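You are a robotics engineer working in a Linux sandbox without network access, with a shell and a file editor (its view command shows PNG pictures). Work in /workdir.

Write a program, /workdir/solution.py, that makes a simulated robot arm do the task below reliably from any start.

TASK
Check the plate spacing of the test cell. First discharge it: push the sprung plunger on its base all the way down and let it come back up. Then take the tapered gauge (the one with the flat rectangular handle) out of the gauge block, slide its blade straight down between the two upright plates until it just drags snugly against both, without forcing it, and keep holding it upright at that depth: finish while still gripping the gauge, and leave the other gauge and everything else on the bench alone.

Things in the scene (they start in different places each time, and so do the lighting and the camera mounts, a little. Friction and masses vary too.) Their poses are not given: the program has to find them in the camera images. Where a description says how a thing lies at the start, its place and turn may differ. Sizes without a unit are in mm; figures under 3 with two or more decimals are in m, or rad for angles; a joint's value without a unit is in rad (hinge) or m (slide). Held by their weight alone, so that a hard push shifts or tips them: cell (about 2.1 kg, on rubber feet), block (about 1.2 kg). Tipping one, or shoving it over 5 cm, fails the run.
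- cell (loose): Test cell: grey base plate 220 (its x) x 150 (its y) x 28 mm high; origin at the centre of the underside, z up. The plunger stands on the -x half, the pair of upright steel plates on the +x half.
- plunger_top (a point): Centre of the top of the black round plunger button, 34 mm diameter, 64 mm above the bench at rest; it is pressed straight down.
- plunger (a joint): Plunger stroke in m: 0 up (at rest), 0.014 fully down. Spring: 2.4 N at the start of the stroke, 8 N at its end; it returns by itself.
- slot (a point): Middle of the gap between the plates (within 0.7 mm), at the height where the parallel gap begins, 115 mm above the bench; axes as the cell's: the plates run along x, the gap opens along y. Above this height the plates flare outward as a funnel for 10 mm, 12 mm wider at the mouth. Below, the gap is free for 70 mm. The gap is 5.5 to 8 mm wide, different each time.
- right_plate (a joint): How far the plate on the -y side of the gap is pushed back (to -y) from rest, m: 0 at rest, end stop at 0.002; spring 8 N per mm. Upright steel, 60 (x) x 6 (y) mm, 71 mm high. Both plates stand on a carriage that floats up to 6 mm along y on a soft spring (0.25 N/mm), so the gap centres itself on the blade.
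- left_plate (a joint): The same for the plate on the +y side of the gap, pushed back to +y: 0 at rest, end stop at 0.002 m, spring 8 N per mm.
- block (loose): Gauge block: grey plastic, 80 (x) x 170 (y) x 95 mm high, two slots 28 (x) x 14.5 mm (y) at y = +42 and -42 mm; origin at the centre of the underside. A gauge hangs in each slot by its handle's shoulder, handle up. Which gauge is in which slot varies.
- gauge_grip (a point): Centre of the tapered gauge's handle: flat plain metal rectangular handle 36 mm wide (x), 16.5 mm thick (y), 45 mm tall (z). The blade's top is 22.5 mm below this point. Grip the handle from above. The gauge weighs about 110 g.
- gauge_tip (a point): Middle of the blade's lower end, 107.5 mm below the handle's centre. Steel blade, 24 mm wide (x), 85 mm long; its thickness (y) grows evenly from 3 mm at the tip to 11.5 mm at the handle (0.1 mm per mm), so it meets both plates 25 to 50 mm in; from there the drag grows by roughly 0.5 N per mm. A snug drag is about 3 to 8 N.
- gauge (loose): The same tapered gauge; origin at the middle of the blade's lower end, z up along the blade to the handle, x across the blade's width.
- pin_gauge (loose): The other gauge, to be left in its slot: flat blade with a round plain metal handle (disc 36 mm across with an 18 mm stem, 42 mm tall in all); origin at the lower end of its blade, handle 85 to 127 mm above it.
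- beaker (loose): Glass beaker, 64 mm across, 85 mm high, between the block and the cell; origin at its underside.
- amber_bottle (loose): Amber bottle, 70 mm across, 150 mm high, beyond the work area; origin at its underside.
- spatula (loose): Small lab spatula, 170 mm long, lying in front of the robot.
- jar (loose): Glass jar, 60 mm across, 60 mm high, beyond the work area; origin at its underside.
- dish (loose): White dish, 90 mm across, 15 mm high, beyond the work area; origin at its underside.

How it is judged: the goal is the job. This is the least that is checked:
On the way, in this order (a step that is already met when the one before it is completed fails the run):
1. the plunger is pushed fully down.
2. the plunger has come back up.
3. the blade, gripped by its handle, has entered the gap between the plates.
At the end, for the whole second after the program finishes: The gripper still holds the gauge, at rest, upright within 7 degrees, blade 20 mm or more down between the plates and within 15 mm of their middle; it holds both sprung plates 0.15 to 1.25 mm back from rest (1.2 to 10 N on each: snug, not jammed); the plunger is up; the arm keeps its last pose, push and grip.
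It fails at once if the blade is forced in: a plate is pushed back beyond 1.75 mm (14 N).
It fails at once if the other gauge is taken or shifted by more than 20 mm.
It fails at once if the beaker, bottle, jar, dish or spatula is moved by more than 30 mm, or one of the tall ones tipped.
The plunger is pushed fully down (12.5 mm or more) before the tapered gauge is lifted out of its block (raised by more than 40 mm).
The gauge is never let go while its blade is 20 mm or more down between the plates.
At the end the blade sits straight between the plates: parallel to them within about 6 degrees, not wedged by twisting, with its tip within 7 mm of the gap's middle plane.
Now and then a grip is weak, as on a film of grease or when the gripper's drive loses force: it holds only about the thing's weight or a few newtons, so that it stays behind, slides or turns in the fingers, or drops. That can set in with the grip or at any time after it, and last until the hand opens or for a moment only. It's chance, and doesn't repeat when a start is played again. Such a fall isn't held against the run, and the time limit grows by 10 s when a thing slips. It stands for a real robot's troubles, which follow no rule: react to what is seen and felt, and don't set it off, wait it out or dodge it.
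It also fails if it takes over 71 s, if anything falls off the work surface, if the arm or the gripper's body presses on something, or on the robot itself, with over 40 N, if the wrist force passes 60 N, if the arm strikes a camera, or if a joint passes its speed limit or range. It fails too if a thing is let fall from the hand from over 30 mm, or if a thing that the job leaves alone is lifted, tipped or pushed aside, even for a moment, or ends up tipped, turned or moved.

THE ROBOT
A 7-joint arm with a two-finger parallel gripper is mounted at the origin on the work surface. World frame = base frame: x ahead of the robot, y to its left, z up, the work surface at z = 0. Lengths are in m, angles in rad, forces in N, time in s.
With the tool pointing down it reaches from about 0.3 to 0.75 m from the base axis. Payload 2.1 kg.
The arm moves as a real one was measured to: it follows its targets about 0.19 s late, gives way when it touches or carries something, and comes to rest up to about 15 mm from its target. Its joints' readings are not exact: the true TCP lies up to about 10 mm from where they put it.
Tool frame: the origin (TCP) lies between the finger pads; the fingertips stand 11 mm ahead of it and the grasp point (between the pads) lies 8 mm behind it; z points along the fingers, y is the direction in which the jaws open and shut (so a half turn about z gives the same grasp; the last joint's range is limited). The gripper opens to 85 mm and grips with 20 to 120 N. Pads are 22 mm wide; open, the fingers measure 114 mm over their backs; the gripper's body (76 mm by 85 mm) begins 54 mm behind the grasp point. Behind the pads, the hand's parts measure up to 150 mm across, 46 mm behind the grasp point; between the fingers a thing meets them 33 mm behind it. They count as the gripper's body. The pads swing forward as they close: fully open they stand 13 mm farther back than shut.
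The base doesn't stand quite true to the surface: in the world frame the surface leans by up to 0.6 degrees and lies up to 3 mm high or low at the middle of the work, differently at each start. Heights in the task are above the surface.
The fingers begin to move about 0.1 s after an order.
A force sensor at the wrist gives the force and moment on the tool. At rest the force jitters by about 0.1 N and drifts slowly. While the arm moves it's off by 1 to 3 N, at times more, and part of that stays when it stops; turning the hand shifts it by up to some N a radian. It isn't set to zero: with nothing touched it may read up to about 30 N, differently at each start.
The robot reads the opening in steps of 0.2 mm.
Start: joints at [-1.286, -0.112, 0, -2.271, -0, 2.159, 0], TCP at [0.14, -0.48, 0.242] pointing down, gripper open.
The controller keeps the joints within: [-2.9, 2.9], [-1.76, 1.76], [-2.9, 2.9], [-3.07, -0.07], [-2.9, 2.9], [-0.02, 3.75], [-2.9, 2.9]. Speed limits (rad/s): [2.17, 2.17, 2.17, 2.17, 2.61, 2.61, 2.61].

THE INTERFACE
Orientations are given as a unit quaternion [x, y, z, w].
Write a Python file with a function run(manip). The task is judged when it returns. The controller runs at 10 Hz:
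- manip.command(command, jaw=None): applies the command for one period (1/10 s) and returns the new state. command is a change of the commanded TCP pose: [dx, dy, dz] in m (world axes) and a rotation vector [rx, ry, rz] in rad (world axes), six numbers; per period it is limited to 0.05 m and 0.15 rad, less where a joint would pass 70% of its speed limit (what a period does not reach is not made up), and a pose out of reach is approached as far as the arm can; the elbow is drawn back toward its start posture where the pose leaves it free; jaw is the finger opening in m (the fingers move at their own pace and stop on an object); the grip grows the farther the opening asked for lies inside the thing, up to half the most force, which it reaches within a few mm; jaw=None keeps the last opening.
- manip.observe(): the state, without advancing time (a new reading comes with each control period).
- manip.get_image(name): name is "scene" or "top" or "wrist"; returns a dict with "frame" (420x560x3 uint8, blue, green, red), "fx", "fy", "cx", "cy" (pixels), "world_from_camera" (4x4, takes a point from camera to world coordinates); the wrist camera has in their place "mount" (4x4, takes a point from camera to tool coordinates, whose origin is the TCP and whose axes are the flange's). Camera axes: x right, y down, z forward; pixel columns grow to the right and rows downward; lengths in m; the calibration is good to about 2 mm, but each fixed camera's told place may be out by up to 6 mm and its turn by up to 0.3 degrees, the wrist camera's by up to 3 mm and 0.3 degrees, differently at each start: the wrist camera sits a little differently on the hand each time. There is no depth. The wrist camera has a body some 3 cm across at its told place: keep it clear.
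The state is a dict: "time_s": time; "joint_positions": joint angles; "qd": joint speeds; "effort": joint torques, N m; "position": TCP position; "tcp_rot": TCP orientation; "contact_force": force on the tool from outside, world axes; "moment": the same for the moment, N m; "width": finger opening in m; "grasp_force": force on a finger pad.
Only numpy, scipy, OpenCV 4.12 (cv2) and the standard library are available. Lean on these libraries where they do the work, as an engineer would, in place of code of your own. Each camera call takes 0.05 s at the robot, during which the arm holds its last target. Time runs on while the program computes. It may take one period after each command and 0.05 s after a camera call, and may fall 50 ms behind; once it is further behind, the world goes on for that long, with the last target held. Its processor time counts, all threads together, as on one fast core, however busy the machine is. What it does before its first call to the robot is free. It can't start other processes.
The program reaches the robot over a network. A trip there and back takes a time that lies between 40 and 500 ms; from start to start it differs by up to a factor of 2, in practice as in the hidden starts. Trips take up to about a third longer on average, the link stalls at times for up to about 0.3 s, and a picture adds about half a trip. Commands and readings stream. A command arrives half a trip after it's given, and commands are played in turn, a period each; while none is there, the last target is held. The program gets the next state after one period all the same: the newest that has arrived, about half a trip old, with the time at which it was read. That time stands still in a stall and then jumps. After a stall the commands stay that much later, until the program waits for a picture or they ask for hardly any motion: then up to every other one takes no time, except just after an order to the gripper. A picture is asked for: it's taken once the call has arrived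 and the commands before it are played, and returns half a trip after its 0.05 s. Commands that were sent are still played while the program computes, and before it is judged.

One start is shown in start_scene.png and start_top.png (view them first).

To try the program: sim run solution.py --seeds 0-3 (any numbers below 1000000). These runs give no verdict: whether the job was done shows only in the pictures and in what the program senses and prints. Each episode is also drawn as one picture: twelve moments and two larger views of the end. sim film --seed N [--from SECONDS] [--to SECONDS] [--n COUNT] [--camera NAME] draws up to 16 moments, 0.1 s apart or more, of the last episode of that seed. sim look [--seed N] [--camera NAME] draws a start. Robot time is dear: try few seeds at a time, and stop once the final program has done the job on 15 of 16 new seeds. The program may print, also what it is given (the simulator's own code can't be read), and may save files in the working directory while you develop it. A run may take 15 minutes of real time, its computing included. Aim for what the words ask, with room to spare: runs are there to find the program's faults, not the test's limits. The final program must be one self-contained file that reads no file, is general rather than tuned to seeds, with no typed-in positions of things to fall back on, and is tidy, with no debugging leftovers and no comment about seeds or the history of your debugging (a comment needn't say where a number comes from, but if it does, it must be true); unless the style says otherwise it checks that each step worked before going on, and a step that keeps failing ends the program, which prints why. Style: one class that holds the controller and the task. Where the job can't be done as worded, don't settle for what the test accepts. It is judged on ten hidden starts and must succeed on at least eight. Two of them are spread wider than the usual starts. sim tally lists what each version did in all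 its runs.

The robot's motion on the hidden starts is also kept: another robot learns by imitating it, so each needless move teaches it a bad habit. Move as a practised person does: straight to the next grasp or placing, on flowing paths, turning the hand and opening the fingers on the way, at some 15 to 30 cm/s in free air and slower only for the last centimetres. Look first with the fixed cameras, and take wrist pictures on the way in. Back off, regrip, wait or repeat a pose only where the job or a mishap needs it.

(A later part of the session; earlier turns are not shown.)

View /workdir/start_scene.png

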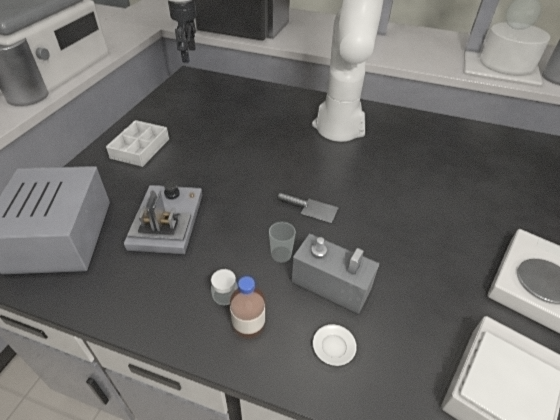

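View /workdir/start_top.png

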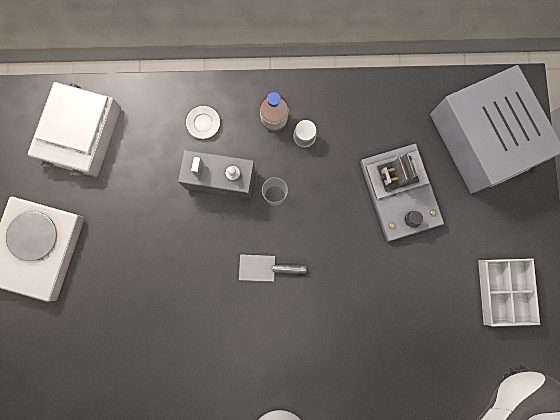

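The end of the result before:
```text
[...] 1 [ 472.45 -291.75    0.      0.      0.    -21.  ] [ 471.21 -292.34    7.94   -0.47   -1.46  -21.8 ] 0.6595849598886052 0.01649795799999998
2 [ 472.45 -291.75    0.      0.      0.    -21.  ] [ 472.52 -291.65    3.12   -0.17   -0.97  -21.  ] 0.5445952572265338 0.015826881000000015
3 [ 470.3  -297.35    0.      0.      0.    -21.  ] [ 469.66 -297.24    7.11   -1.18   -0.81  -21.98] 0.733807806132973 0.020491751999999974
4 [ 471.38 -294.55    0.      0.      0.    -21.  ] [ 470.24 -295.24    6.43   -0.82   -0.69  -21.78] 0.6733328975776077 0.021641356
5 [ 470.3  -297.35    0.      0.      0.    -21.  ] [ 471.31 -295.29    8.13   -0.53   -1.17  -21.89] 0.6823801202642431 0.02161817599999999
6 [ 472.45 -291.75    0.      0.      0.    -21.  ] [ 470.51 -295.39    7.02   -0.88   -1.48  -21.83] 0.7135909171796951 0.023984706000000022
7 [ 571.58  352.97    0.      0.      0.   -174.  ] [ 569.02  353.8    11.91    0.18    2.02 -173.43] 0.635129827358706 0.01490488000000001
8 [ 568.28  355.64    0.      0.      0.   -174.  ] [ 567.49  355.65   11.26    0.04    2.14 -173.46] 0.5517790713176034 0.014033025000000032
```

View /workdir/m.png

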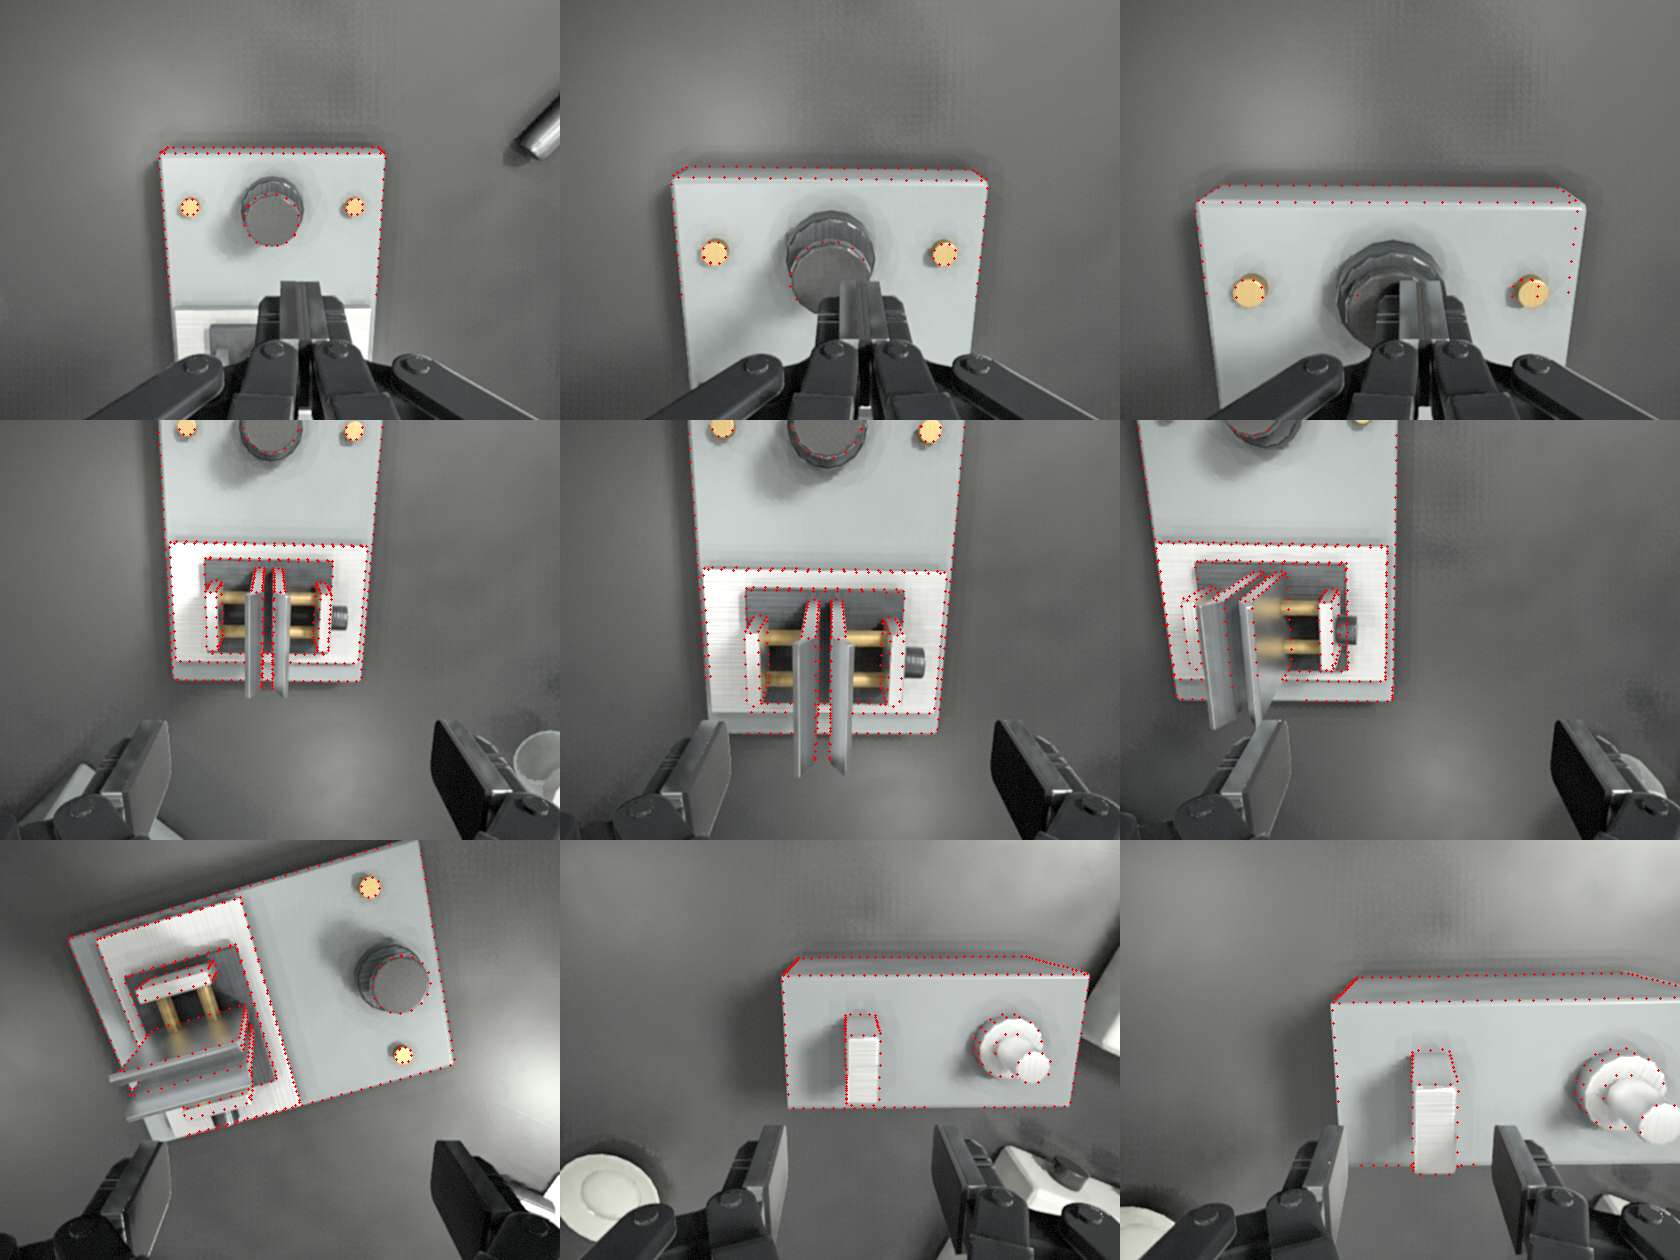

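```bash
cd /workdir; cat > v1.py <<'E'

PERIOD = 0.1
UP = np.array([0, 0, 1.0])
DOWNWARD = pose(rotvec=(np.pi, 0, 0))
HANDLE_SOLID = box((-18, 18), (-8.25, 8.25), (85, 130))
GAUGE = model([HANDLE_SOLID, solid(rectangle((-12, 12), (-1.5, 1.5), 0), rectangle((-12, 12), (-5.75, 5.75), 85))], 2.5)
HANDLE = model([box((-18, 18), (-8.25, 8.25), (-22.5, 22.5))], 2)

def difference(A, B):
    return np.r_[A[:3, 3] - B[:3, 3], cv2.Rodrigues(A[:3, :3] @ B[:3, :3].T)[0].ravel()]

def moved(T, d):
    out = pose(rotvec=d[3:]) @ T
    out[:3, 3] = T[:3, 3] + d[:3]
    return out

def raised(T, h):
    return pose(UP * h) @ T

def level(T):
    return pose(T[:3, 3], (0, 0, np.arctan2(T[1, 0], T[0, 0])))

def show(T): return np.r_[T[:3,3]*1e3,np.degrees(Rotation.from_matrix(T[:3,:3]).as_euler('xyz'))].round(1)

class Task:
    def __init__(self, manip):
        self.manip = manip
        self.take(manip.observe())
        self.target = self.hand.copy(); self.sent = self.hand.copy()
        self.speed = 0.0
        self.offset = np.zeros(6)
        self.origin = self.hand.copy()
        self.clock = self.state["time_s"]
        self.expected = [(self.clock, np.zeros(6))]
        self.follower = np.zeros(6)
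        self.jaw = None
        self.contact = False

    def take(self, state):
        self.state = state
        self.hand = pose(state["position"], Rotation.from_quat(state["tcp_rot"]).as_rotvec())
        self.push = state["contact_force"][2]

    def step(self, target):
        travel = difference(target, self.target)
        self.target = target
        self.speed = np.linalg.norm(travel[:3]) / PERIOD
        command = moved(target, -self.offset)
        lagging = self.expected[-1][1]
        if not hasattr(self,'model'): self.model=[(self.clock,self.hand.copy())]
        M = self.model[-1][1]
        M = moved(M, 0.45 * difference(self.sent, M))
        before = self.state["time_s"]
        self.take(self.manip.command(difference(command, self.sent), self.jaw))
        self.sent = command
        now = self.state["time_s"]
        self.clock = max(self.clock + PERIOD, now)
        drift = difference(M, self.model[-1][1]) / PERIOD
        self.model.append((self.clock, M))
        if now > before and self.clock - now < 0.06:
            error = difference(self.hand, M) - self.offset
            for part, slow in ((slice(0, 3), 0.02), (slice(3, 6), 0.05)):
                v = drift[part]
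                error[part] -= v * (error[part] @ v) / (v @ v + slow ** 2)
            if self.contact: error[2] = 0
            gain = 0.4 / (1 + (np.linalg.norm(drift[:3]) / 0.15) ** 2)
            self.offset = np.clip(self.offset + gain * error, [-.02]*3+[-.05]*3, [.02]*3+[.05]*3)
        elif self.clock - now > 0.06 and now > before: self.clock = now

    def move(self, *stops, speed=0.28, end_speed=0.0, turn=(0.0, 1.0), watch=None, blend=0.06):
        corners = [self.target[:3, 3], *(T[:3, 3] for T in stops)]
        path = [corners[0]]
        u = np.linspace(0, 1, 12)[:, None]
        for a, b, c in zip(corners, corners[1:], corners[2:]):
            p, q = (b + (n - b) * min(0.5, blend / max(np.linalg.norm(n - b), 1e-6)) for n in (a, c))
            path += list((1 - u) ** 2 * p + 2 * u * (1 - u) * b + u ** 2 * q)
        path = np.array(path + [corners[-1]])
        along = np.r_[0, np.cumsum(np.linalg.norm(np.diff(path, axis=0), axis=1))]
        start, spin, length = self.target, difference(stops[-1], self.target)[3:], max(along[-1], 1e-4)
        speed = min(speed, length * (turn[1] - turn[0]) * 0.6 / max(np.linalg.norm(spin), 1e-6))
        done, v = 0.0, self.speed
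        A = 0.6
        while done < length:
            v = min(v + A * PERIOD, speed, np.sqrt(end_speed ** 2 + 2 * A * (length - done) + (A * PERIOD/2) ** 2) - A * PERIOD/2)
            v = max(v, end_speed if end_speed<speed else speed, 0.01)
            done = min(length, done + v * PERIOD)
            share = np.clip((done / length - turn[0]) / (turn[1] - turn[0]), 0, 1)
            T = pose(rotvec=spin * share ** 2 * (3 - 2 * share)) @ start
            T[:3, 3] = [np.interp(done, along, path[:, i]) for i in range(3)]
            self.step(T)
            if watch and watch(): return False
        self.speed = end_speed
        return True

    def hold(self, n):
        for _ in range(n): self.step(self.target)

    def wrist_view(self, covers=()):
        before, then = self.hand, self.state["time_s"]
        image = self.manip.get_image("wrist")
        self.take(self.manip.observe())
        now = self.state["time_s"]
        H = moved(self.hand, difference(before, self.hand) * min(1, 0.05 / max(now - then, 0.05)))
        for _ in range(round((now-then)/PERIOD)):
            M = self.model[-1][1]; self.model.append((now, moved(M, 0.45 * difference(self.sent, M))))
        view = make_view(image, H @ image["mount"])
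        view["hand"] = H
        view["covers"] = [(H, hand(self.state["width"]))]
        return view

    def refine(self, view, shape, T):
        best = max((slide(view, shape, raised(T, h), .021, .003) for h in (-.009, -.003, .003, .009)), key=lambda A: score([view], shape, A)) 
        out = fit(view, shape, T, (.01, .01, .008, .015, .015, .03), best, (8, 5, 3, 2))
        print('%.1f'%self.state['time_s'], 'refine', show(T), show(out), round(score([view], shape, out), 2))
        NOTE(view, shape, out)
        return out

    def facing(self, T):
        """pose pointing down, x outward"""
        if T[:2, 0] @ T[:2, 3] < 0: T = T @ pose(rotvec=(0, 0, np.pi))
        return T

    def run(self):
        top, scene = (make_view(i, i["world_from_camera"]) for i in map(self.manip.get_image, ("top", "scene")))
        cell0 = cell = locate(top, scene, CELL, (.11, .075), .028)[0][2]
        block = locate(top, scene, BLOCK, (.04, .085), .095)[0][2]
        self.jaw = 0.0
        tips = lambda c: self.facing(level(c @ pose((-.075, 0, .075)))) @ DOWNWARD
        self.move(raised(tips(cell), .16), raised(tips(cell), .075), end_speed=.1)
        cell = self.refine(self.wrist_view(), CELL, cell)
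        P = tips(cell)
        self.move(raised(P, .035), raised(P, .008), speed=.12, end_speed=.05)
        f0 = self.push; self.contact = True
        self.move(raised(P, -.030), speed=.05)
        self.hold(3)
        print('press', self.push - f0, (self.hand[:3, 3] - P[:3, 3]) * 1e3)
        self.move(raised(P, .02), speed=.15, end_speed=.15)
        self.contact = False
        self.jaw = .045
        self.move(raised(P, .09), speed=.15, end_speed=.15)
        cell = self.refine(self.wrist_view(), CELL, cell)
        grip = lambda h: self.facing(level(h @ pose((0, 0, -.002)))) @ DOWNWARD
        handle = block @ pose((0, .042, .1175))
        G = grip(handle)
        a = self.target.copy(); a[2, 3] = .25
        self.move(a, raised(G, .135), raised(G, .075), end_speed=.08, turn=(.1, .85))
        view = self.wrist_view()
        block = self.refine(view, BLOCK, block)
        h0 = block @ pose((0, .042, .1175))
        handle = fit(view, HANDLE, h0, (.002, .002, .001, .02, .02, .08), reaches=(5, 3, 2))
        print('handle', show(np.linalg.inv(h0) @ handle)); NOTE(view, HANDLE, handle)
        G = grip(handle)
        self.move(raised(G, .04), G, speed=.08)
        self.hold(2)
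        print('at grip', difference(self.hand, G) * 1e3)
        self.jaw = 0.0
        self.hold(5)
        print('grip', self.state['width'], self.state['grasp_force'], difference(self.hand, G) * 1e3)
        held = np.linalg.inv(self.hand) @ self.facing(handle) @ pose((0, 0, -.1075))
        held = pose((held[0, 3], 0, held[2, 3])) @ DOWNWARD
        print('held', show(held))
        def check():
            view = self.wrist_view()
            T = fit(view, GAUGE, view['hand'] @ held @ pose((0,0,0)), (.003, .003, .003, .02, .03, .02), reaches=(10, 6, 3, 2))
            NOTE(view, GAUGE, T); print('in hand', show(np.linalg.inv(view['hand']) @ T), self.state['width'], self.state['grasp_force'])
            return view, np.linalg.inv(view['hand']) @ T
        self.move(raised(G, .07), speed=.15, end_speed=.15)
        check()
        slot = lambda c: self.facing(level(c @ pose((.046, 0, .115))))
        S = slot(cell) @ np.linalg.inv(held)
        a = raised(G, .175); b = S.copy(); b[2, 3] = a[2, 3]
        self.move(a, b, raised(S, .035), end_speed=.04, turn=(.15, .85), blend=.04)
        view, seen = check()
        view['covers'].append((view['hand'] @ seen, GAUGE['hulls']))
        cell = self.refine(view, CELL, cell)
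        S = slot(cell) @ np.linalg.inv(seen)
        self.move(raised(S, .01), speed=.04, end_speed=.04)
        view, seen2 = check()
        view['covers'].append((view['hand'] @ seen2, GAUGE['hulls']))
        self.refine(view, CELL, cell)
        fs = []
        self.move(raised(S, -.022), speed=.04, end_speed=.03, watch=lambda: fs.append(self.push))
        f0 = np.median(fs); self.contact = True
        for i in range(80):
            drag = self.push - f0; depth = S[2, 3] - self.hand[2, 3]
            if drag > 5 or depth > .07: break
            self.step(raised(self.target, -.0015))
        self.hold(6)
        print('end', self.push - f0, S[2, 3] - self.hand[2, 3], difference(self.hand, S) * 1e3)
        view, seen2 = check()
        view['covers'].append((view['hand'] @ seen2, GAUGE['hulls']))
        self.refine(view, CELL, cell)
E
cat > harness.py <<'E'

import pickle as _p, time as _t
_L = dict(steps=[], pics=[], notes=[])
def NOTE(view, shape, T):
    _L['notes'].append((view['frame'], outline(view, shape, T)[1]))
class _M:
    def __init__(s, m): s.m = m; s.task=None
    def observe(s): return s.m.observe()
    def command(s, c, jaw=None):
        st = s.m.command(c, jaw); _L['steps'].append((np.array(c), jaw, st, s.task.target.copy() if s.task else None)); return st
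    def get_image(s, n):
        a = s.m.observe(); im = s.m.get_image(n); _L['pics'].append((n, im, a, s.m.observe())); return im
def run(m):
    np.set_printoptions(precision=2, suppress=True, linewidth=170)
    M = _M(m)
    try:
        M.task = Task(M); M.task.run()
    finally:
        _p.dump(_L, open('/workdir/data/last.pkl', 'wb'))
E
cat > notes.py <<'E'
import pickle,sys,cv2,numpy as np
L=pickle.load(open(f'data/r{sys.argv[1]}.pkl','rb')); ims=[]; last=None
for f,px in L['notes']:
    if last is None or not np.array_equal(f,last): ims.append(f.copy()); last=f
    for p in px: cv2.circle(ims[-1],tuple(np.rint(p).astype(int)),0,(0,0,255),-1)
if len(sys.argv)>2: ims=[ims[int(i)] for i in sys.argv[2].split(',')]
while len(ims)%3: ims.append(ims[0]*0)
cv2.imwrite('m.png',np.vstack([np.hstack(ims[i:i+3]) for i in range(0,len(ims),3)]))
E
cat > steps.py <<'E'
import pickle,sys,numpy as np
from scipy.spatial.transform import Rotation as R
np.set_printoptions(precision=1,suppress=True,linewidth=200,floatmode='fixed')
L=pickle.load(open(f'data/r{sys.argv[1]}.pkl','rb')); a,b=map(float,sys.argv[2:4]); f0=L['steps'][0][2]['contact_force']
for c,j,s,T in L['steps']:
    if a<=s['time_s']<=b: print('%.2f'%s['time_s'],T[:3,3]*1e3,(s['position']-T[:3,3])*1e3,np.degrees((R.from_quat(s['tcp_rot'])*R.from_matrix(T[:3,:3]).inv()).as_rotvec()),s['contact_force']-f0,'%.1f %.1f'%(s['width']*1e3,s['grasp_force']))
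E
cat vis.py v1.py harness.py > dev.py; sim run dev.py --seeds 1; mv data/last.pkl data/r1.pkl; python3 notes.py 1; python3 steps.py 1 0 99
```

View /workdir/m.png

```text
seed 1: ran (19.96 s, 0.28 s of it while the program computed)
  peaks (forces smoothed over 0.04 s; joint_speed as a share of its limit): {'wrist_N': 22.72, 'joint_speed': 0.36}
  printed:
    4.1 refine [529.2 287.4  -0.    0.   -0.   20.8] [546.1 276.3   2.   -0.2  -1.7  20.9] 0.65
    press 20.240542109795918 [-1.82 -0.37 -8.31]
    6.9 refine [546.1 276.3   2.   -0.2  -1.7  20.9] [544.5 277.3  11.7  -0.4  -1.7  20.9] 0.65
    8.8 refine [499.2 -93.2   0.1   0.    0.    3.1] [ 511.9 -111.8    3.3   -1.3   -0.4    3.4] 0.66
    handle [-0.6  0.2 -0.5 -0.3  0.5 -0.2]
    at grip [-1.47  1.29  5.15 -3.53  3.44  1.97]
    grip 0.015904 58.33306610584259 [-0.26  0.94 -0.24  0.45  2.11  0.26]
    held [  0.4   0.  105.2 180.    0.    0. ]
    in hand [  -1.1    1.1  104.9 -179.3   -1.6   -0.3] 0.015904 58.3655047416687
    in hand [  -1.4    1.7  105.6 -179.5   -1.9    0.1] 0.015904 58.56113612651825
    13.1 refine [544.5 277.3  11.7  -0.4  -1.7  20.9] [547.6 272.1   1.8  -1.1  -0.9  20.5] 0.72
    in hand [  1.    2.4 101.  180.    0.3  -0.1] 0.015904 58.57674479484558
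    14.2 refine [547.6 272.1   1.8  -1.1  -0.9  20.5] [547.6 273.2   2.9  -1.   -1.2  20.7] 0.72
    end 6.026252833864316 0.05175109744683529 [  1.29   0.67 -51.75   1.74  -3.37  -0.1 ]
    in hand [   3.6    2.3  105.5 -179.8    0.1    0.1] 0.015904 59.21231925487518
    18.6 refine [547.6 272.1   1.8  -1.1  -0.9  20.5] [544.2 272.9   8.9   0.1  -0.2  21.1] 0.55
seed 1 drawn, picture: /workdir/pics/film_28_1.png
1 run
0.63 [ 144.2 -470.0  241.6] [-4.0 -9.2  0.1] [-0.0  0.0 -0.0] [0.0 0.0 0.0] 85.3 0.0
0.73 [ 150.6 -455.3  241.5] [-10.3 -23.7   0.0] [ 0.0  0.0 -0.2] [-0.3 -0.3 -0.1] 80.9 0.0
0.83 [ 159.3 -435.1  241.3] [-17.8 -41.2  -1.7] [ 0.3  0.1 -0.6] [-1.0 -1.0  0.4] 67.4 0.0
0.93 [ 170.3 -409.4  241.0] [-24.6 -58.7  -4.3] [ 0.6  0.3 -1.5] [-1.3 -1.1 -0.6] 52.9 0.0
1.03 [ 181.4 -383.7  240.8] [-27.3 -69.7  -5.9] [ 0.9  0.6 -2.5] [-1.2 -2.1  0.8] 37.4 0.0
1.13 [ 192.5 -357.9  240.6] [-26.1 -74.4  -5.8] [ 1.0  0.8 -3.5] [-1.1 -0.6 -1.0] 21.5 0.0
1.23 [ 203.6 -332.2  240.3] [-23.3 -75.2  -4.0] [ 0.8  0.8 -4.5] [ 0.2  0.2 -0.1] 5.8 0.0
1.32 [ 214.7 -306.5  240.1] [-22.2 -76.7  -1.9] [ 0.5  0.7 -5.6] [1.2 0.5 0.7] 0.0 0.0
1.43 [ 225.7 -280.8  239.9] [-20.5 -73.4  -0.0] [ 0.1  0.6 -6.3] [ 3.6  1.9 -1.7] 0.0 0.0
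1.53 [ 236.8 -255.1  239.6] [-21.3 -72.1   0.9] [-0.1  0.5 -7.3] [0.2 1.2 0.4] 0.0 0.0
1.63 [ 247.9 -229.4  239.4] [-22.5 -70.8   1.4] [-0.3  0.5 -8.3] [ 0.1  2.0 -1.1] 0.0 0.0
1.73 [ 259.0 -203.7  239.2] [-23.6 -69.7   1.5] [-0.4  0.5 -9.3] [ 0.9  1.6 -0.8] 0.0 0.0
1.83 [ 270.0 -177.9  238.9] [-24.5 -68.7   1.6] [ -0.6   0.5 -10.2] [1.6 1.9 2.2] 0.0 0.0
1.93 [ 281.1 -152.2  238.7] [-25.2 -67.8   1.7] [ -0.7   0.4 -10.9] [ 3.1  2.4 -0.4] 0.0 0.0
2.03 [ 292.2 -126.5  238.5] [-25.8 -67.1   1.8] [ -0.8   0.3 -11.4] [1.6 2.6 0.0] 0.0 0.0
2.13 [ 303.3 -100.8  238.2] [-26.4 -66.6   2.0] [ -0.9   0.1 -11.7] [ 0.3  4.2 -0.3] 0.0 0.0
2.23 [314.4 -75.1 238.0] [-27.0 -66.2   2.1] [ -1.0  -0.1 -11.9] [ 4.3  3.4 -0.7] 0.0 0.0
2.33 [325.4 -49.4 237.8] [-27.5 -66.0   2.3] [ -1.1  -0.4 -12.0] [2.2 2.9 0.7] 0.0 0.0
2.43 [336.5 -23.7 237.5] [-29.4 -65.4   1.7] [ -1.0  -0.4 -12.0] [ 1.7  1.9 -0.1] 0.0 0.0
2.53 [347.6   2.1 237.3] [-33.5 -65.1   0.9] [ -1.1  -0.4 -12.0] [1.6 5.3 0.3] 0.0 0.0
2.63 [358.7  27.8 237.1] [-37.6 -65.2   1.5] [ -1.2  -0.4 -11.8] [2.5 4.5 0.8] 0.0 0.0
2.73 [369.7  53.5 236.8] [-40.5 -65.9   2.9] [ -1.3  -0.5 -11.6] [1.7 4.0 1.3] 0.0 0.0
2.83 [380.8  79.2 236.6] [-41.4 -66.9   4.4] [ -1.3  -0.7 -11.2] [2.3 4.8 0.8] 0.0 0.0
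2.93 [391.9 104.9 236.4] [-41.4 -67.6   5.1] [ -1.2  -0.9 -10.7] [1.1 5.5 1.4] 0.0 0.0
3.03 [403.0 130.6 236.1] [-41.0 -67.4   5.2] [ -0.8  -1.0 -10.2] [2.4 5.1 0.1] 0.0 0.0
3.13 [414.1 156.4 235.9] [-40.6 -66.8   5.0] [-0.2 -0.9 -9.7] [0.5 6.1 1.1] 0.0 0.0
3.23 [425.1 182.1 235.7] [-40.2 -67.4   4.8] [ 0.0 -0.8 -8.8] [ 2.3  7.0 -1.3] 0.0 0.0
3.33 [436.2 207.8 235.4] [-39.8 -68.6   4.7] [ 0.2 -0.7 -7.4] [ 0.5  6.7 -1.2] 0.0 0.0
3.43 [447.1 233.2 231.5] [-39.1 -69.9   8.1] [ 0.2 -0.6 -6.1] [1.9 6.5 1.1] 0.0 0.0
3.52 [456.3 254.3 216.5] [-37.6 -68.8  22.6] [ 0.1 -0.5 -5.1] [-1.5  7.4 -0.3] 0.0 0.0
3.63 [459.1 260.8 190.6] [-27.7 -49.1  46.1] [ 0.1 -0.5 -3.6] [ 1.8  7.7 -0.5] 0.0 0.0
3.73 [459.1 260.8 169.2] [-16.9 -27.4  58.6] [ 0.1 -0.7 -2.3] [1.8 9.4 1.4] 0.0 0.0
3.83 [459.1 260.8 153.7] [ -9.6 -12.9  54.7] [ 0.2 -0.5 -1.1] [1.4 9.2 0.6] 0.0 0.0
3.92 [459.1 260.8 150.0] [-6.7 -6.9 35.5] [ 0.3  0.1 -0.4] [-0.8  8.4 -2.4] 0.0 0.0
4.17 [463.1 257.6 139.1] [-6.8 -3.3  5.5] [0.7 1.6 0.1] [ 1.3  7.4 -1.2] 0.0 0.0
4.28 [467.1 254.4 128.3] [-10.1  -0.6  13.9] [0.6 1.6 0.1] [ 1.1  7.8 -0.2] 0.0 0.0
4.38 [470.6 251.6 117.2] [-10.6   0.8  23.7] [0.5 1.1 0.1] [1.1 7.7 1.3] 0.0 0.0
4.47 [473.1 249.6 105.6] [-8.6  1.0 30.8] [0.3 0.4 0.1] [0.9 7.8 1.1] 0.0 0.0
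4.58 [473.9 248.9  93.7] [-5.2 -0.2 34.0] [0.1 0.0 0.0] [1.8 7.6 1.4] 0.0 0.0
4.67 [473.9 248.9  83.9] [-2.3 -1.9 32.1] [ 0.0 -0.1 -0.0] [ 1.4  6.5 -0.1] 0.0 0.0
4.78 [473.9 248.9  82.8] [-0.9 -2.6 19.9] [ 0.0 -0.0 -0.1] [1.3 7.1 0.2] 0.0 0.0
4.88 [473.9 248.9  77.8] [-1.0 -2.3 12.6] [ 0.1  0.2 -0.1] [ 1.5  7.6 -0.3] 0.0 0.0
4.97 [473.9 248.9  72.8] [-2.1 -1.4  9.2] [ 0.1  0.4 -0.0] [ 0.7  7.2 -0.0] 0.0 0.0
5.08 [473.9 248.9  67.8] [-2.3 -1.0 10.4] [ 0.0  0.4 -0.0] [-0.5  7.0  2.8] 0.0 1.5
5.17 [473.9 248.9  62.8] [-2.3 -0.9 14.1] [-0.1  0.3 -0.0] [-1.1  6.2  4.0] 0.0 1.8
5.28 [473.9 248.9  57.8] [-2.2 -0.8 17.4] [-0.3  0.2 -0.0] [-1.3  6.2  4.6] 0.0 2.1
5.37 [473.9 248.9  52.8] [-2.1 -0.7 19.9] [-0.4  0.2 -0.0] [-2.3  5.8  5.5] -0.0 2.6
5.47 [473.9 248.9  47.8] [-2.1 -0.6 20.9] [-0.4  0.2 -0.0] [-3.2  5.8  7.0] -0.0 3.4
5.58 [473.9 248.9  44.8] [-1.9 -0.5 21.8] [-0.5  0.1  0.0] [-5.9  5.2 13.3] -0.0 6.0
5.67 [473.9 248.9  44.8] [-1.9 -0.4 21.7] [-0.6 -0.0  0.1] [-7.4  3.7 19.9] -0.0 9.9
5.78 [473.9 248.9  44.8] [-1.8 -0.4 21.7] [-0.7 -0.1  0.2] [-8.5  4.4 19.9] -0.0 9.7
5.88 [473.9 248.9  44.8] [-1.8 -0.4 21.7] [-0.8 -0.1  0.2] [-8.7  4.1 20.5] -0.0 10.1
5.97 [473.9 248.9  59.8] [-1.8 -0.4  6.7] [-0.9 -0.2  0.3] [-9.2  4.5 20.4] -0.0 10.1
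6.07 [473.9 248.9  74.8] [-1.8 -0.3 -8.1] [-0.9 -0.2  0.2] [-7.7  4.1 14.9] -0.0 7.2
6.17 [473.9 248.9  89.8] [ -1.6  -0.2 -22.7] [-0.7 -0.1 -0.3] [-4.3  5.6  6.9] -0.0 3.7
6.28 [473.9 248.9  94.8] [  0.0   0.4 -24.2] [-0.2 -0.2 -0.6] [-3.2  6.0  5.6] -0.0 2.9
6.37 [473.9 248.9 109.8] [  3.8   1.8 -31.7] [ 0.4 -0.8 -0.7] [-1.3  7.1  2.3] -0.0 1.4
6.47 [473.9 248.9 124.8] [  8.3   3.2 -37.6] [ 0.9 -1.5 -0.7] [ 1.4  7.3 -0.4] 4.7 0.0
6.58 [473.9 248.9 139.8] [ 10.2   3.6 -44.0] [ 1.1 -1.5 -0.7] [0.1 7.9 0.2] 19.5 0.0
6.67 [473.9 248.9 154.8] [ 10.7   3.5 -47.3] [ 0.9 -1.3 -0.6] [ 0.4  6.8 -0.3] 34.5 0.0
6.78 [473.9 248.9 164.8] [ 10.3   3.3 -42.5] [ 0.7 -1.1 -0.5] [ 0.3  7.9 -0.7] 44.8 0.0
7.02 [473.9 248.9 185.8] [  7.4   2.8 -29.4] [ 0.4 -1.2 -0.3] [0.6 7.4 1.1] 45.0 0.0
7.11 [473.9 248.6 212.8] [  6.2   3.0 -50.7] [ 0.3 -1.2 -0.2] [0.4 8.6 0.3] 45.0 0.0
7.22 [474.9 236.6 237.3] [  3.4  13.9 -66.6] [ 0.1 -0.7  0.4] [ 0.7  8.0 -2.2] 45.0 0.0
7.32 [476.8 211.2 248.2] [  1.3  37.4 -60.3] [-0.1 -0.3  1.6] [ 0.1  7.4 -1.3] 45.0 0.0
7.42 [478.9 183.4 250.1] [  0.7  58.2 -38.3] [-0.3 -0.2  3.0] [1.1 9.1 0.3] 45.0 0.0
7.51 [481.1 155.5 250.2] [  0.7  71.1 -18.4] [-0.3 -0.4  4.3] [0.3 7.7 2.0] 45.0 0.0
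7.62 [483.2 127.6 250.3] [ 2.3 72.4 -3.7] [-0.3 -0.6  5.1] [-0.0  7.8  0.7] 45.0 0.0
7.72 [485.4  99.7 250.3] [ 3.3 70.7  0.2] [-0.3 -0.6  5.5] [1.6 7.4 1.7] 45.0 0.0
7.82 [487.5  71.8 250.4] [ 2.8 67.8 -1.6] [-0.4 -0.2  5.5] [-0.2  7.6  2.7] 45.0 0.0
7.92 [489.7  43.9 250.4] [ 1.2 66.1 -4.6] [-0.3  0.3  5.2] [0.2 6.0 1.0] 45.0 0.0
8.01 [491.8  15.9 250.5] [-0.6 68.1 -6.6] [-0.1  0.6  4.6] [0.4 7.6 0.9] 45.0 0.0
8.11 [493.9 -11.9 249.4] [-2.1 68.6 -6.2] [0.1 0.7 3.4] [1.5 7.2 0.2] 45.0 0.0
8.22 [496.0 -38.6 241.8] [-3.1 65.9  1.8] [0.3 0.7 1.8] [ 2.1  7.6 -1.4] 45.0 0.0
8.32 [496.9 -51.1 222.3] [-3.5 51.2 21.6] [0.6 0.7 0.5] [1.3 6.0 0.2] 45.0 0.0
8.42 [497.0 -51.3 204.0] [-5.4 25.4 37.7] [ 0.8  0.8 -0.2] [2.3 5.1 2.6] 45.0 0.0
8.52 [497.0 -51.3 191.7] [-7.6  6.3 41.6] [ 0.9  0.8 -0.6] [1.0 4.3 1.4] 45.0 0.0
8.62 [497.0 -51.3 190.6] [-9.0 -1.5 27.3] [ 0.7  0.8 -0.7] [ 1.9  5.8 -0.6] 45.0 0.0
8.87 [499.2 -54.6 183.7] [-11.6   4.7   3.2] [ 0.3  1.3 -0.1] [ 1.5  6.1 -0.9] 45.0 0.0
8.97 [501.4 -57.9 176.8] [-12.8   9.0   8.2] [ 0.3  1.3 -0.0] [ 1.6  6.2 -0.1] 45.0 0.0
9.07 [503.5 -61.1 169.8] [-12.5  11.8  14.1] [ 0.2  0.9 -0.0] [1.6 6.5 0.3] 45.0 0.0
9.17 [505.3 -63.7 162.4] [-10.8  12.8  18.3] [ 0.1  0.4 -0.0] [1.6 6.5 0.5] 45.0 0.0
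9.26 [506.6 -65.6 154.7] [-9.5 11.6 20.9] [-0.1  0.1  0.0] [2.1 6.8 0.7] 45.0 0.0
9.37 [507.3 -66.8 146.9] [-8.1  7.9 20.9] [-0.2 -0.0  0.0] [1.7 5.7 0.3] 45.0 0.0
9.47 [507.7 -67.2 138.9] [-7.0  4.1 21.0] [-0.4  0.0  0.0] [ 1.4  6.6 -0.1] 45.0 0.0
9.57 [507.7 -67.3 130.9] [-5.9  1.3 21.0] [-0.4  0.1  0.0] [1.8 6.5 0.7] 45.0 0.0
9.67 [507.7 -67.3 122.9] [-4.7  0.2 21.2] [-0.4  0.1  0.0] [2.2 5.9 0.1] 45.0 0.0
9.77 [507.7 -67.3 117.3] [-3.4  0.3 19.1] [-0.3  0.1  0.1] [2.0 6.2 0.8] 45.0 0.0
9.87 [507.7 -67.3 117.3] [-2.2  0.9 11.5] [-0.3  0.1  0.1] [2.3 6.2 0.3] 45.0 0.0
9.96 [507.7 -67.3 117.3] [-1.5  1.3  5.1] [-0.2  0.2  0.1] [ 1.5  6.4 -0.5] 45.0 0.0
10.06 [507.7 -67.3 117.3] [-1.3  1.5  0.7] [-0.2  0.3  0.1] [ 2.2  6.5 -0.1] 45.0 0.0
10.17 [507.7 -67.3 117.3] [-1.2  1.3 -0.7] [-0.1  0.3  0.1] [1.8 6.4 0.2] 40.3 0.0
10.27 [507.7 -67.3 117.3] [-0.8  0.8 -0.5] [-0.1  0.2  0.1] [2.2 6.2 0.2] 25.5 0.0
10.36 [507.7 -67.3 117.3] [-0.3  1.1 -0.2] [-0.0  0.1  0.0] [ 2.0  6.3 -0.4] 15.9 58.3
10.47 [507.7 -67.3 117.3] [-0.3  0.9 -0.2] [0.0 0.1 0.0] [ 1.8  6.9 -0.3] 15.9 58.3
10.57 [507.7 -67.3 132.3] [ -0.2   1.0 -15.2] [0.1 0.1 0.0] [1.5 6.8 0.2] 15.9 58.3
10.67 [507.7 -67.3 147.3] [  0.1   0.9 -30.0] [ 0.1  0.1 -0.0] [ 0.9  7.2 -1.4] 15.9 58.3
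10.76 [507.7 -67.3 162.3] [  2.1   0.9 -42.6] [ 0.1 -0.2  0.0] [-1.2  6.6 -3.2] 15.9 58.4
10.86 [507.7 -67.3 177.3] [  2.1   0.4 -51.3] [ 0.2 -0.0 -0.1] [-1.0  6.7 -2.7] 15.9 58.4
10.97 [507.7 -67.3 187.3] [  2.2  -0.3 -48.3] [ 0.4  0.1 -0.2] [-1.0  6.2 -1.8] 15.9 58.4
11.21 [507.7 -67.3 208.3] [  1.5   0.2 -34.8] [ 0.7 -0.2 -0.3] [-0.9  6.0 -0.4] 15.9 58.4
11.31 [507.7 -67.3 235.3] [  1.1   0.7 -54.7] [ 0.8 -0.4 -0.3] [-0.6  6.8 -2.1] 15.9 58.4
11.41 [507.9 -66.3 263.2] [  1.2   0.5 -72.9] [ 0.9 -0.3 -0.2] [ 0.3  6.2 -4.9] 15.9 58.3
11.51 [510.8 -52.4 286.3] [ -0.3 -12.9 -77.4] [ 0.9 -0.1 -0.4] [ 1.7  5.1 -4.1] 15.9 58.4
11.61 [516.4 -26.0 292.3] [ -1.0 -37.7 -55.3] [ 0.9 -0.6 -1.2] [ 0.6  5.0 -1.6] 15.9 58.4
11.71 [522.1   1.4 292.3] [ -3.1 -57.7 -25.9] [ 1.0 -1.2 -2.1] [1.6 3.1 0.4] 15.9 58.5
11.81 [527.9  28.8 292.3] [ -5.6 -68.2  -5.5] [ 0.9 -1.7 -3.1] [1.5 5.3 1.6] 15.9 58.5
11.91 [533.7  56.2 292.3] [ -8.3 -69.8   2.2] [ 0.8 -1.9 -3.8] [1.0 6.3 2.1] 15.9 58.5
12.01 [539.5  83.6 292.3] [-11.9 -66.9   2.2] [ 0.8 -1.8 -4.3] [ 3.4  4.7 -0.7] 15.9 58.5
12.11 [545.2 111.0 292.3] [-15.1 -63.7  -0.2] [ 0.7 -1.5 -4.4] [ 1.7  7.7 -2.6] 15.9 58.5
12.20 [551.0 138.3 292.3] [-17.6 -64.8  -2.5] [ 0.7 -1.3 -4.5] [0.9 8.2 0.1] 15.9 58.5
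12.31 [556.8 165.7 292.3] [-18.3 -63.0  -4.2] [ 0.6 -1.0 -3.9] [ 1.8  7.2 -1.5] 15.9 58.5
12.41 [562.6 193.1 292.3] [-18.7 -64.2  -4.6] [ 0.6 -0.9 -3.3] [0.5 6.7 0.3] 15.9 58.6
12.50 [568.4 220.5 292.3] [-19.4 -67.6  -4.4] [ 0.6 -0.7 -2.4] [-0.2  7.5  0.7] 15.9 58.6
12.61 [574.1 247.9 292.3] [-19.0 -66.4  -3.6] [ 0.5 -0.6 -1.0] [ 0.9  7.8 -0.6] 15.9 58.6
12.71 [579.3 272.3 291.4] [-18.5 -64.0  -2.0] [ 0.5 -0.6  0.1] [0.2 6.5 1.0] 15.9 58.6
12.81 [583.0 289.8 286.1] [-16.6 -55.0   3.8] [ 0.4 -0.5  0.6] [ 0.8  8.1 -0.7] 15.9 58.6
12.91 [583.6 293.0 274.3] [-11.9 -33.2  15.2] [ 0.4 -0.4  0.9] [ 2.1  8.5 -0.1] 15.9 58.6
13.01 [583.6 293.0 268.2] [ -7.0 -12.7  17.6] [ 0.4 -0.3  1.0] [0.8 8.1 1.1] 15.9 58.6
13.25 [583.8 292.8 264.2] [-2.5  1.6  0.2] [-0.0  1.0  0.9] [ 1.7  8.9 -1.7] 15.9 58.6
13.34 [584.0 292.6 260.3] [-1.1  0.1  0.9] [-0.2  1.4  0.7] [ 1.6  7.8 -1.7] 15.9 58.6
13.45 [584.2 292.4 256.3] [ 0.0 -2.1  3.8] [-0.3  1.7  0.5] [ 0.8  7.0 -1.1] 15.9 58.5
13.55 [584.4 292.2 252.3] [ 0.7 -3.4  7.5] [-0.4  1.9  0.4] [ 0.8  7.6 -0.8] 15.9 58.5
13.64 [584.6 292.0 248.3] [ 2.0 -2.9 10.8] [-0.4  2.0  0.3] [ 1.2  7.6 -1.1] 15.9 58.5
13.75 [584.7 291.8 244.3] [ 3.1 -1.4 11.8] [-0.3  1.8  0.2] [ 1.5  7.4 -0.4] 15.9 58.5
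13.85 [584.9 291.6 240.3] [ 3.2  0.3 11.4] [-0.2  1.6  0.3] [ 1.3  8.0 -1.7] 15.9 58.6
13.95 [585.1 291.4 236.3] [ 2.9  1.7 10.2] [-0.2  1.4  0.2] [ 0.4  8.0 -1.1] 15.9 58.6
14.05 [585.3 291.3 233.1] [2.5 2.4 8.0] [-0.2  1.2  0.2] [ 1.0  7.3 -0.5] 15.9 58.6
14.28 [585.3 291.3 229.1] [1.8 1.5 2.0] [-0.2  0.8  0.1] [ 0.6  7.7 -1.0] 15.9 58.6
14.39 [585.3 291.3 225.1] [1.7 1.1 4.3] [-0.2  0.7  0.1] [ 0.7  7.7 -0.7] 15.9 58.6
14.49 [585.3 291.3 221.1] [2.1 0.7 6.6] [-0.2  0.6  0.1] [ 0.8  8.0 -0.8] 15.9 58.6
14.58 [585.3 291.3 217.1] [2.2 0.4 8.0] [-0.2  0.4  0.1] [ 0.4  8.1 -1.0] 15.9 58.6
14.69 [585.3 291.3 213.1] [2.0 0.4 8.5] [-0.1  0.2  0.1] [ 1.1  7.7 -0.8] 15.9 58.6
14.78 [585.3 291.3 209.1] [1.3 0.2 9.1] [-0.2  0.1  0.1] [ 1.1  7.4 -0.9] 15.9 58.6
14.89 [585.3 291.3 205.1] [0.4 0.0 9.0] [-0.2  0.0  0.1] [ 1.1  7.6 -0.8] 15.9 58.6
14.98 [585.3 291.3 201.1] [-0.5 -0.2  9.8] [-0.2 -0.0  0.1] [ 0.8  7.9 -0.3] 15.9 58.7
15.09 [585.3 291.3 199.6] [-1.3 -0.6  7.7] [-0.2 -0.1  0.1] [ 0.7  7.7 -0.3] 15.9 58.7
15.19 [585.3 291.3 198.1] [-2.0 -1.1  6.2] [-0.3 -0.2  0.1] [ 0.3  7.9 -1.2] 15.9 58.7
15.29 [585.3 291.3 196.6] [-2.5 -1.5  5.8] [-0.3 -0.2  0.1] [ 0.4  8.4 -0.9] 15.9 58.7
15.39 [585.3 291.3 195.1] [-2.5 -1.8  6.3] [-0.3 -0.3  0.1] [ 0.6  8.2 -0.4] 15.9 58.7
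15.49 [585.3 291.3 193.6] [-2.4 -1.9  7.0] [-0.4 -0.3  0.1] [ 0.4  8.2 -0.4] 15.9 58.7
15.59 [585.3 291.3 192.1] [-2.1 -1.9  7.4] [-0.4 -0.3  0.1] [ 0.2  8.4 -0.5] 15.9 58.7
15.69 [585.3 291.3 190.6] [-1.8 -1.8  7.4] [-0.4 -0.3  0.1] [ 0.4  8.5 -0.8] 15.9 58.7
15.79 [585.3 291.3 189.1] [-1.5 -1.8  7.2] [-0.5 -0.3  0.1] [ 0.4  8.7 -0.6] 15.9 58.7
15.89 [585.3 291.3 187.6] [-1.2 -1.7  7.0] [-0.5 -0.3  0.1] [ 0.2  8.5 -0.8] 15.9 58.7
15.99 [585.3 291.3 186.1] [-1.0 -1.5  6.9] [-0.4 -0.3  0.0] [ 0.3  8.2 -0.4] 15.9 58.7
16.09 [585.3 291.3 184.6] [-0.8 -1.2  6.9] [-0.4 -0.2 -0.1] [-0.1  8.0 -0.6] 15.9 58.7
16.19 [585.3 291.3 183.1] [-0.6 -1.0  7.0] [-0.3 -0.2 -0.2] [ 0.3  8.3 -0.5] 15.9 58.6
16.29 [585.3 291.3 181.6] [-0.4 -0.8  7.0] [-0.2 -0.1 -0.3] [ 0.5  8.6 -0.2] 15.9 58.6
16.38 [585.3 291.3 180.1] [-0.2 -0.6  7.1] [-0.2 -0.1 -0.3] [ 0.6  8.3 -0.4] 15.9 58.6
16.49 [585.3 291.3 178.6] [ 0.1 -0.4  7.1] [-0.1 -0.1 -0.4] [ 0.1  8.3 -0.2] 15.9 58.6
16.59 [585.3 291.3 177.1] [ 0.3 -0.2  7.4] [-0.1 -0.1 -0.4] [0.2 8.3 0.1] 15.9 58.6
16.69 [585.3 291.3 175.6] [0.5 0.0 8.0] [-0.1 -0.1 -0.4] [0.4 8.1 0.7] 15.9 58.7
16.79 [585.3 291.3 174.1] [0.6 0.2 8.7] [-0.1 -0.1 -0.4] [0.1 8.2 0.8] 15.9 58.7
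16.89 [585.3 291.3 172.6] [0.7 0.3 9.4] [-0.1 -0.1 -0.5] [0.5 8.2 1.0] 15.9 58.7
16.98 [585.3 291.3 171.1] [ 0.8  0.4 10.0] [-0.0 -0.1 -0.5] [0.1 8.0 1.6] 15.9 58.7
17.09 [585.3 291.3 169.6] [ 0.9  0.5 10.5] [-0.0 -0.2 -0.4] [0.2 8.1 1.4] 15.9 58.7
17.19 [585.3 291.3 168.1] [ 1.0  0.5 11.1] [ 0.0 -0.2 -0.3] [0.3 8.6 1.4] 15.9 58.8
17.29 [585.3 291.3 166.6] [ 1.0  0.5 11.7] [ 0.0 -0.2 -0.3] [0.5 8.0 2.0] 15.9 58.8
17.39 [585.3 291.3 165.1] [ 1.1  0.5 12.3] [ 0.1 -0.2 -0.2] [0.5 7.9 2.1] 15.9 58.8
17.49 [585.3 291.3 163.6] [ 1.1  0.5 13.0] [ 0.1 -0.2 -0.1] [0.7 8.1 2.7] 15.9 58.9
17.59 [585.3 291.3 162.1] [ 1.1  0.5 13.7] [ 0.1 -0.2 -0.1] [0.5 8.4 3.0] 15.9 58.9
17.68 [585.3 291.3 160.6] [ 1.2  0.5 14.4] [ 0.1 -0.2 -0.1] [0.1 8.3 3.3] 15.9 59.0
17.79 [585.3 291.3 159.1] [ 1.2  0.6 15.0] [ 0.1 -0.2 -0.0] [0.5 8.3 3.6] 15.9 59.0
17.89 [585.3 291.3 157.6] [ 1.2  0.6 15.7] [ 0.1 -0.2 -0.0] [0.5 8.5 4.4] 15.9 59.1
17.99 [585.3 291.3 157.6] [ 1.3  0.6 14.9] [ 0.1 -0.2 -0.0] [0.4 8.3 4.3] 15.9 59.1
18.09 [585.3 291.3 157.6] [ 1.3  0.7 14.1] [ 0.1 -0.2 -0.0] [0.7 8.0 4.7] 15.9 59.1
18.18 [585.3 291.3 157.6] [ 1.3  0.7 13.8] [ 0.1 -0.2 -0.0] [0.4 8.3 5.1] 15.9 59.2
18.29 [585.3 291.3 157.6] [ 1.3  0.6 13.8] [ 0.1 -0.2 -0.0] [0.5 8.1 4.9] 15.9 59.2
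18.39 [585.3 291.3 157.6] [ 1.3  0.6 13.8] [ 0.1 -0.2 -0.0] [0.7 8.1 4.9] 15.9 59.2
18.48 [585.3 291.3 157.6] [ 1.3  0.7 13.7] [ 0.1 -0.2 -0.0] [0.5 8.2 5.2] 15.9 59.2
```

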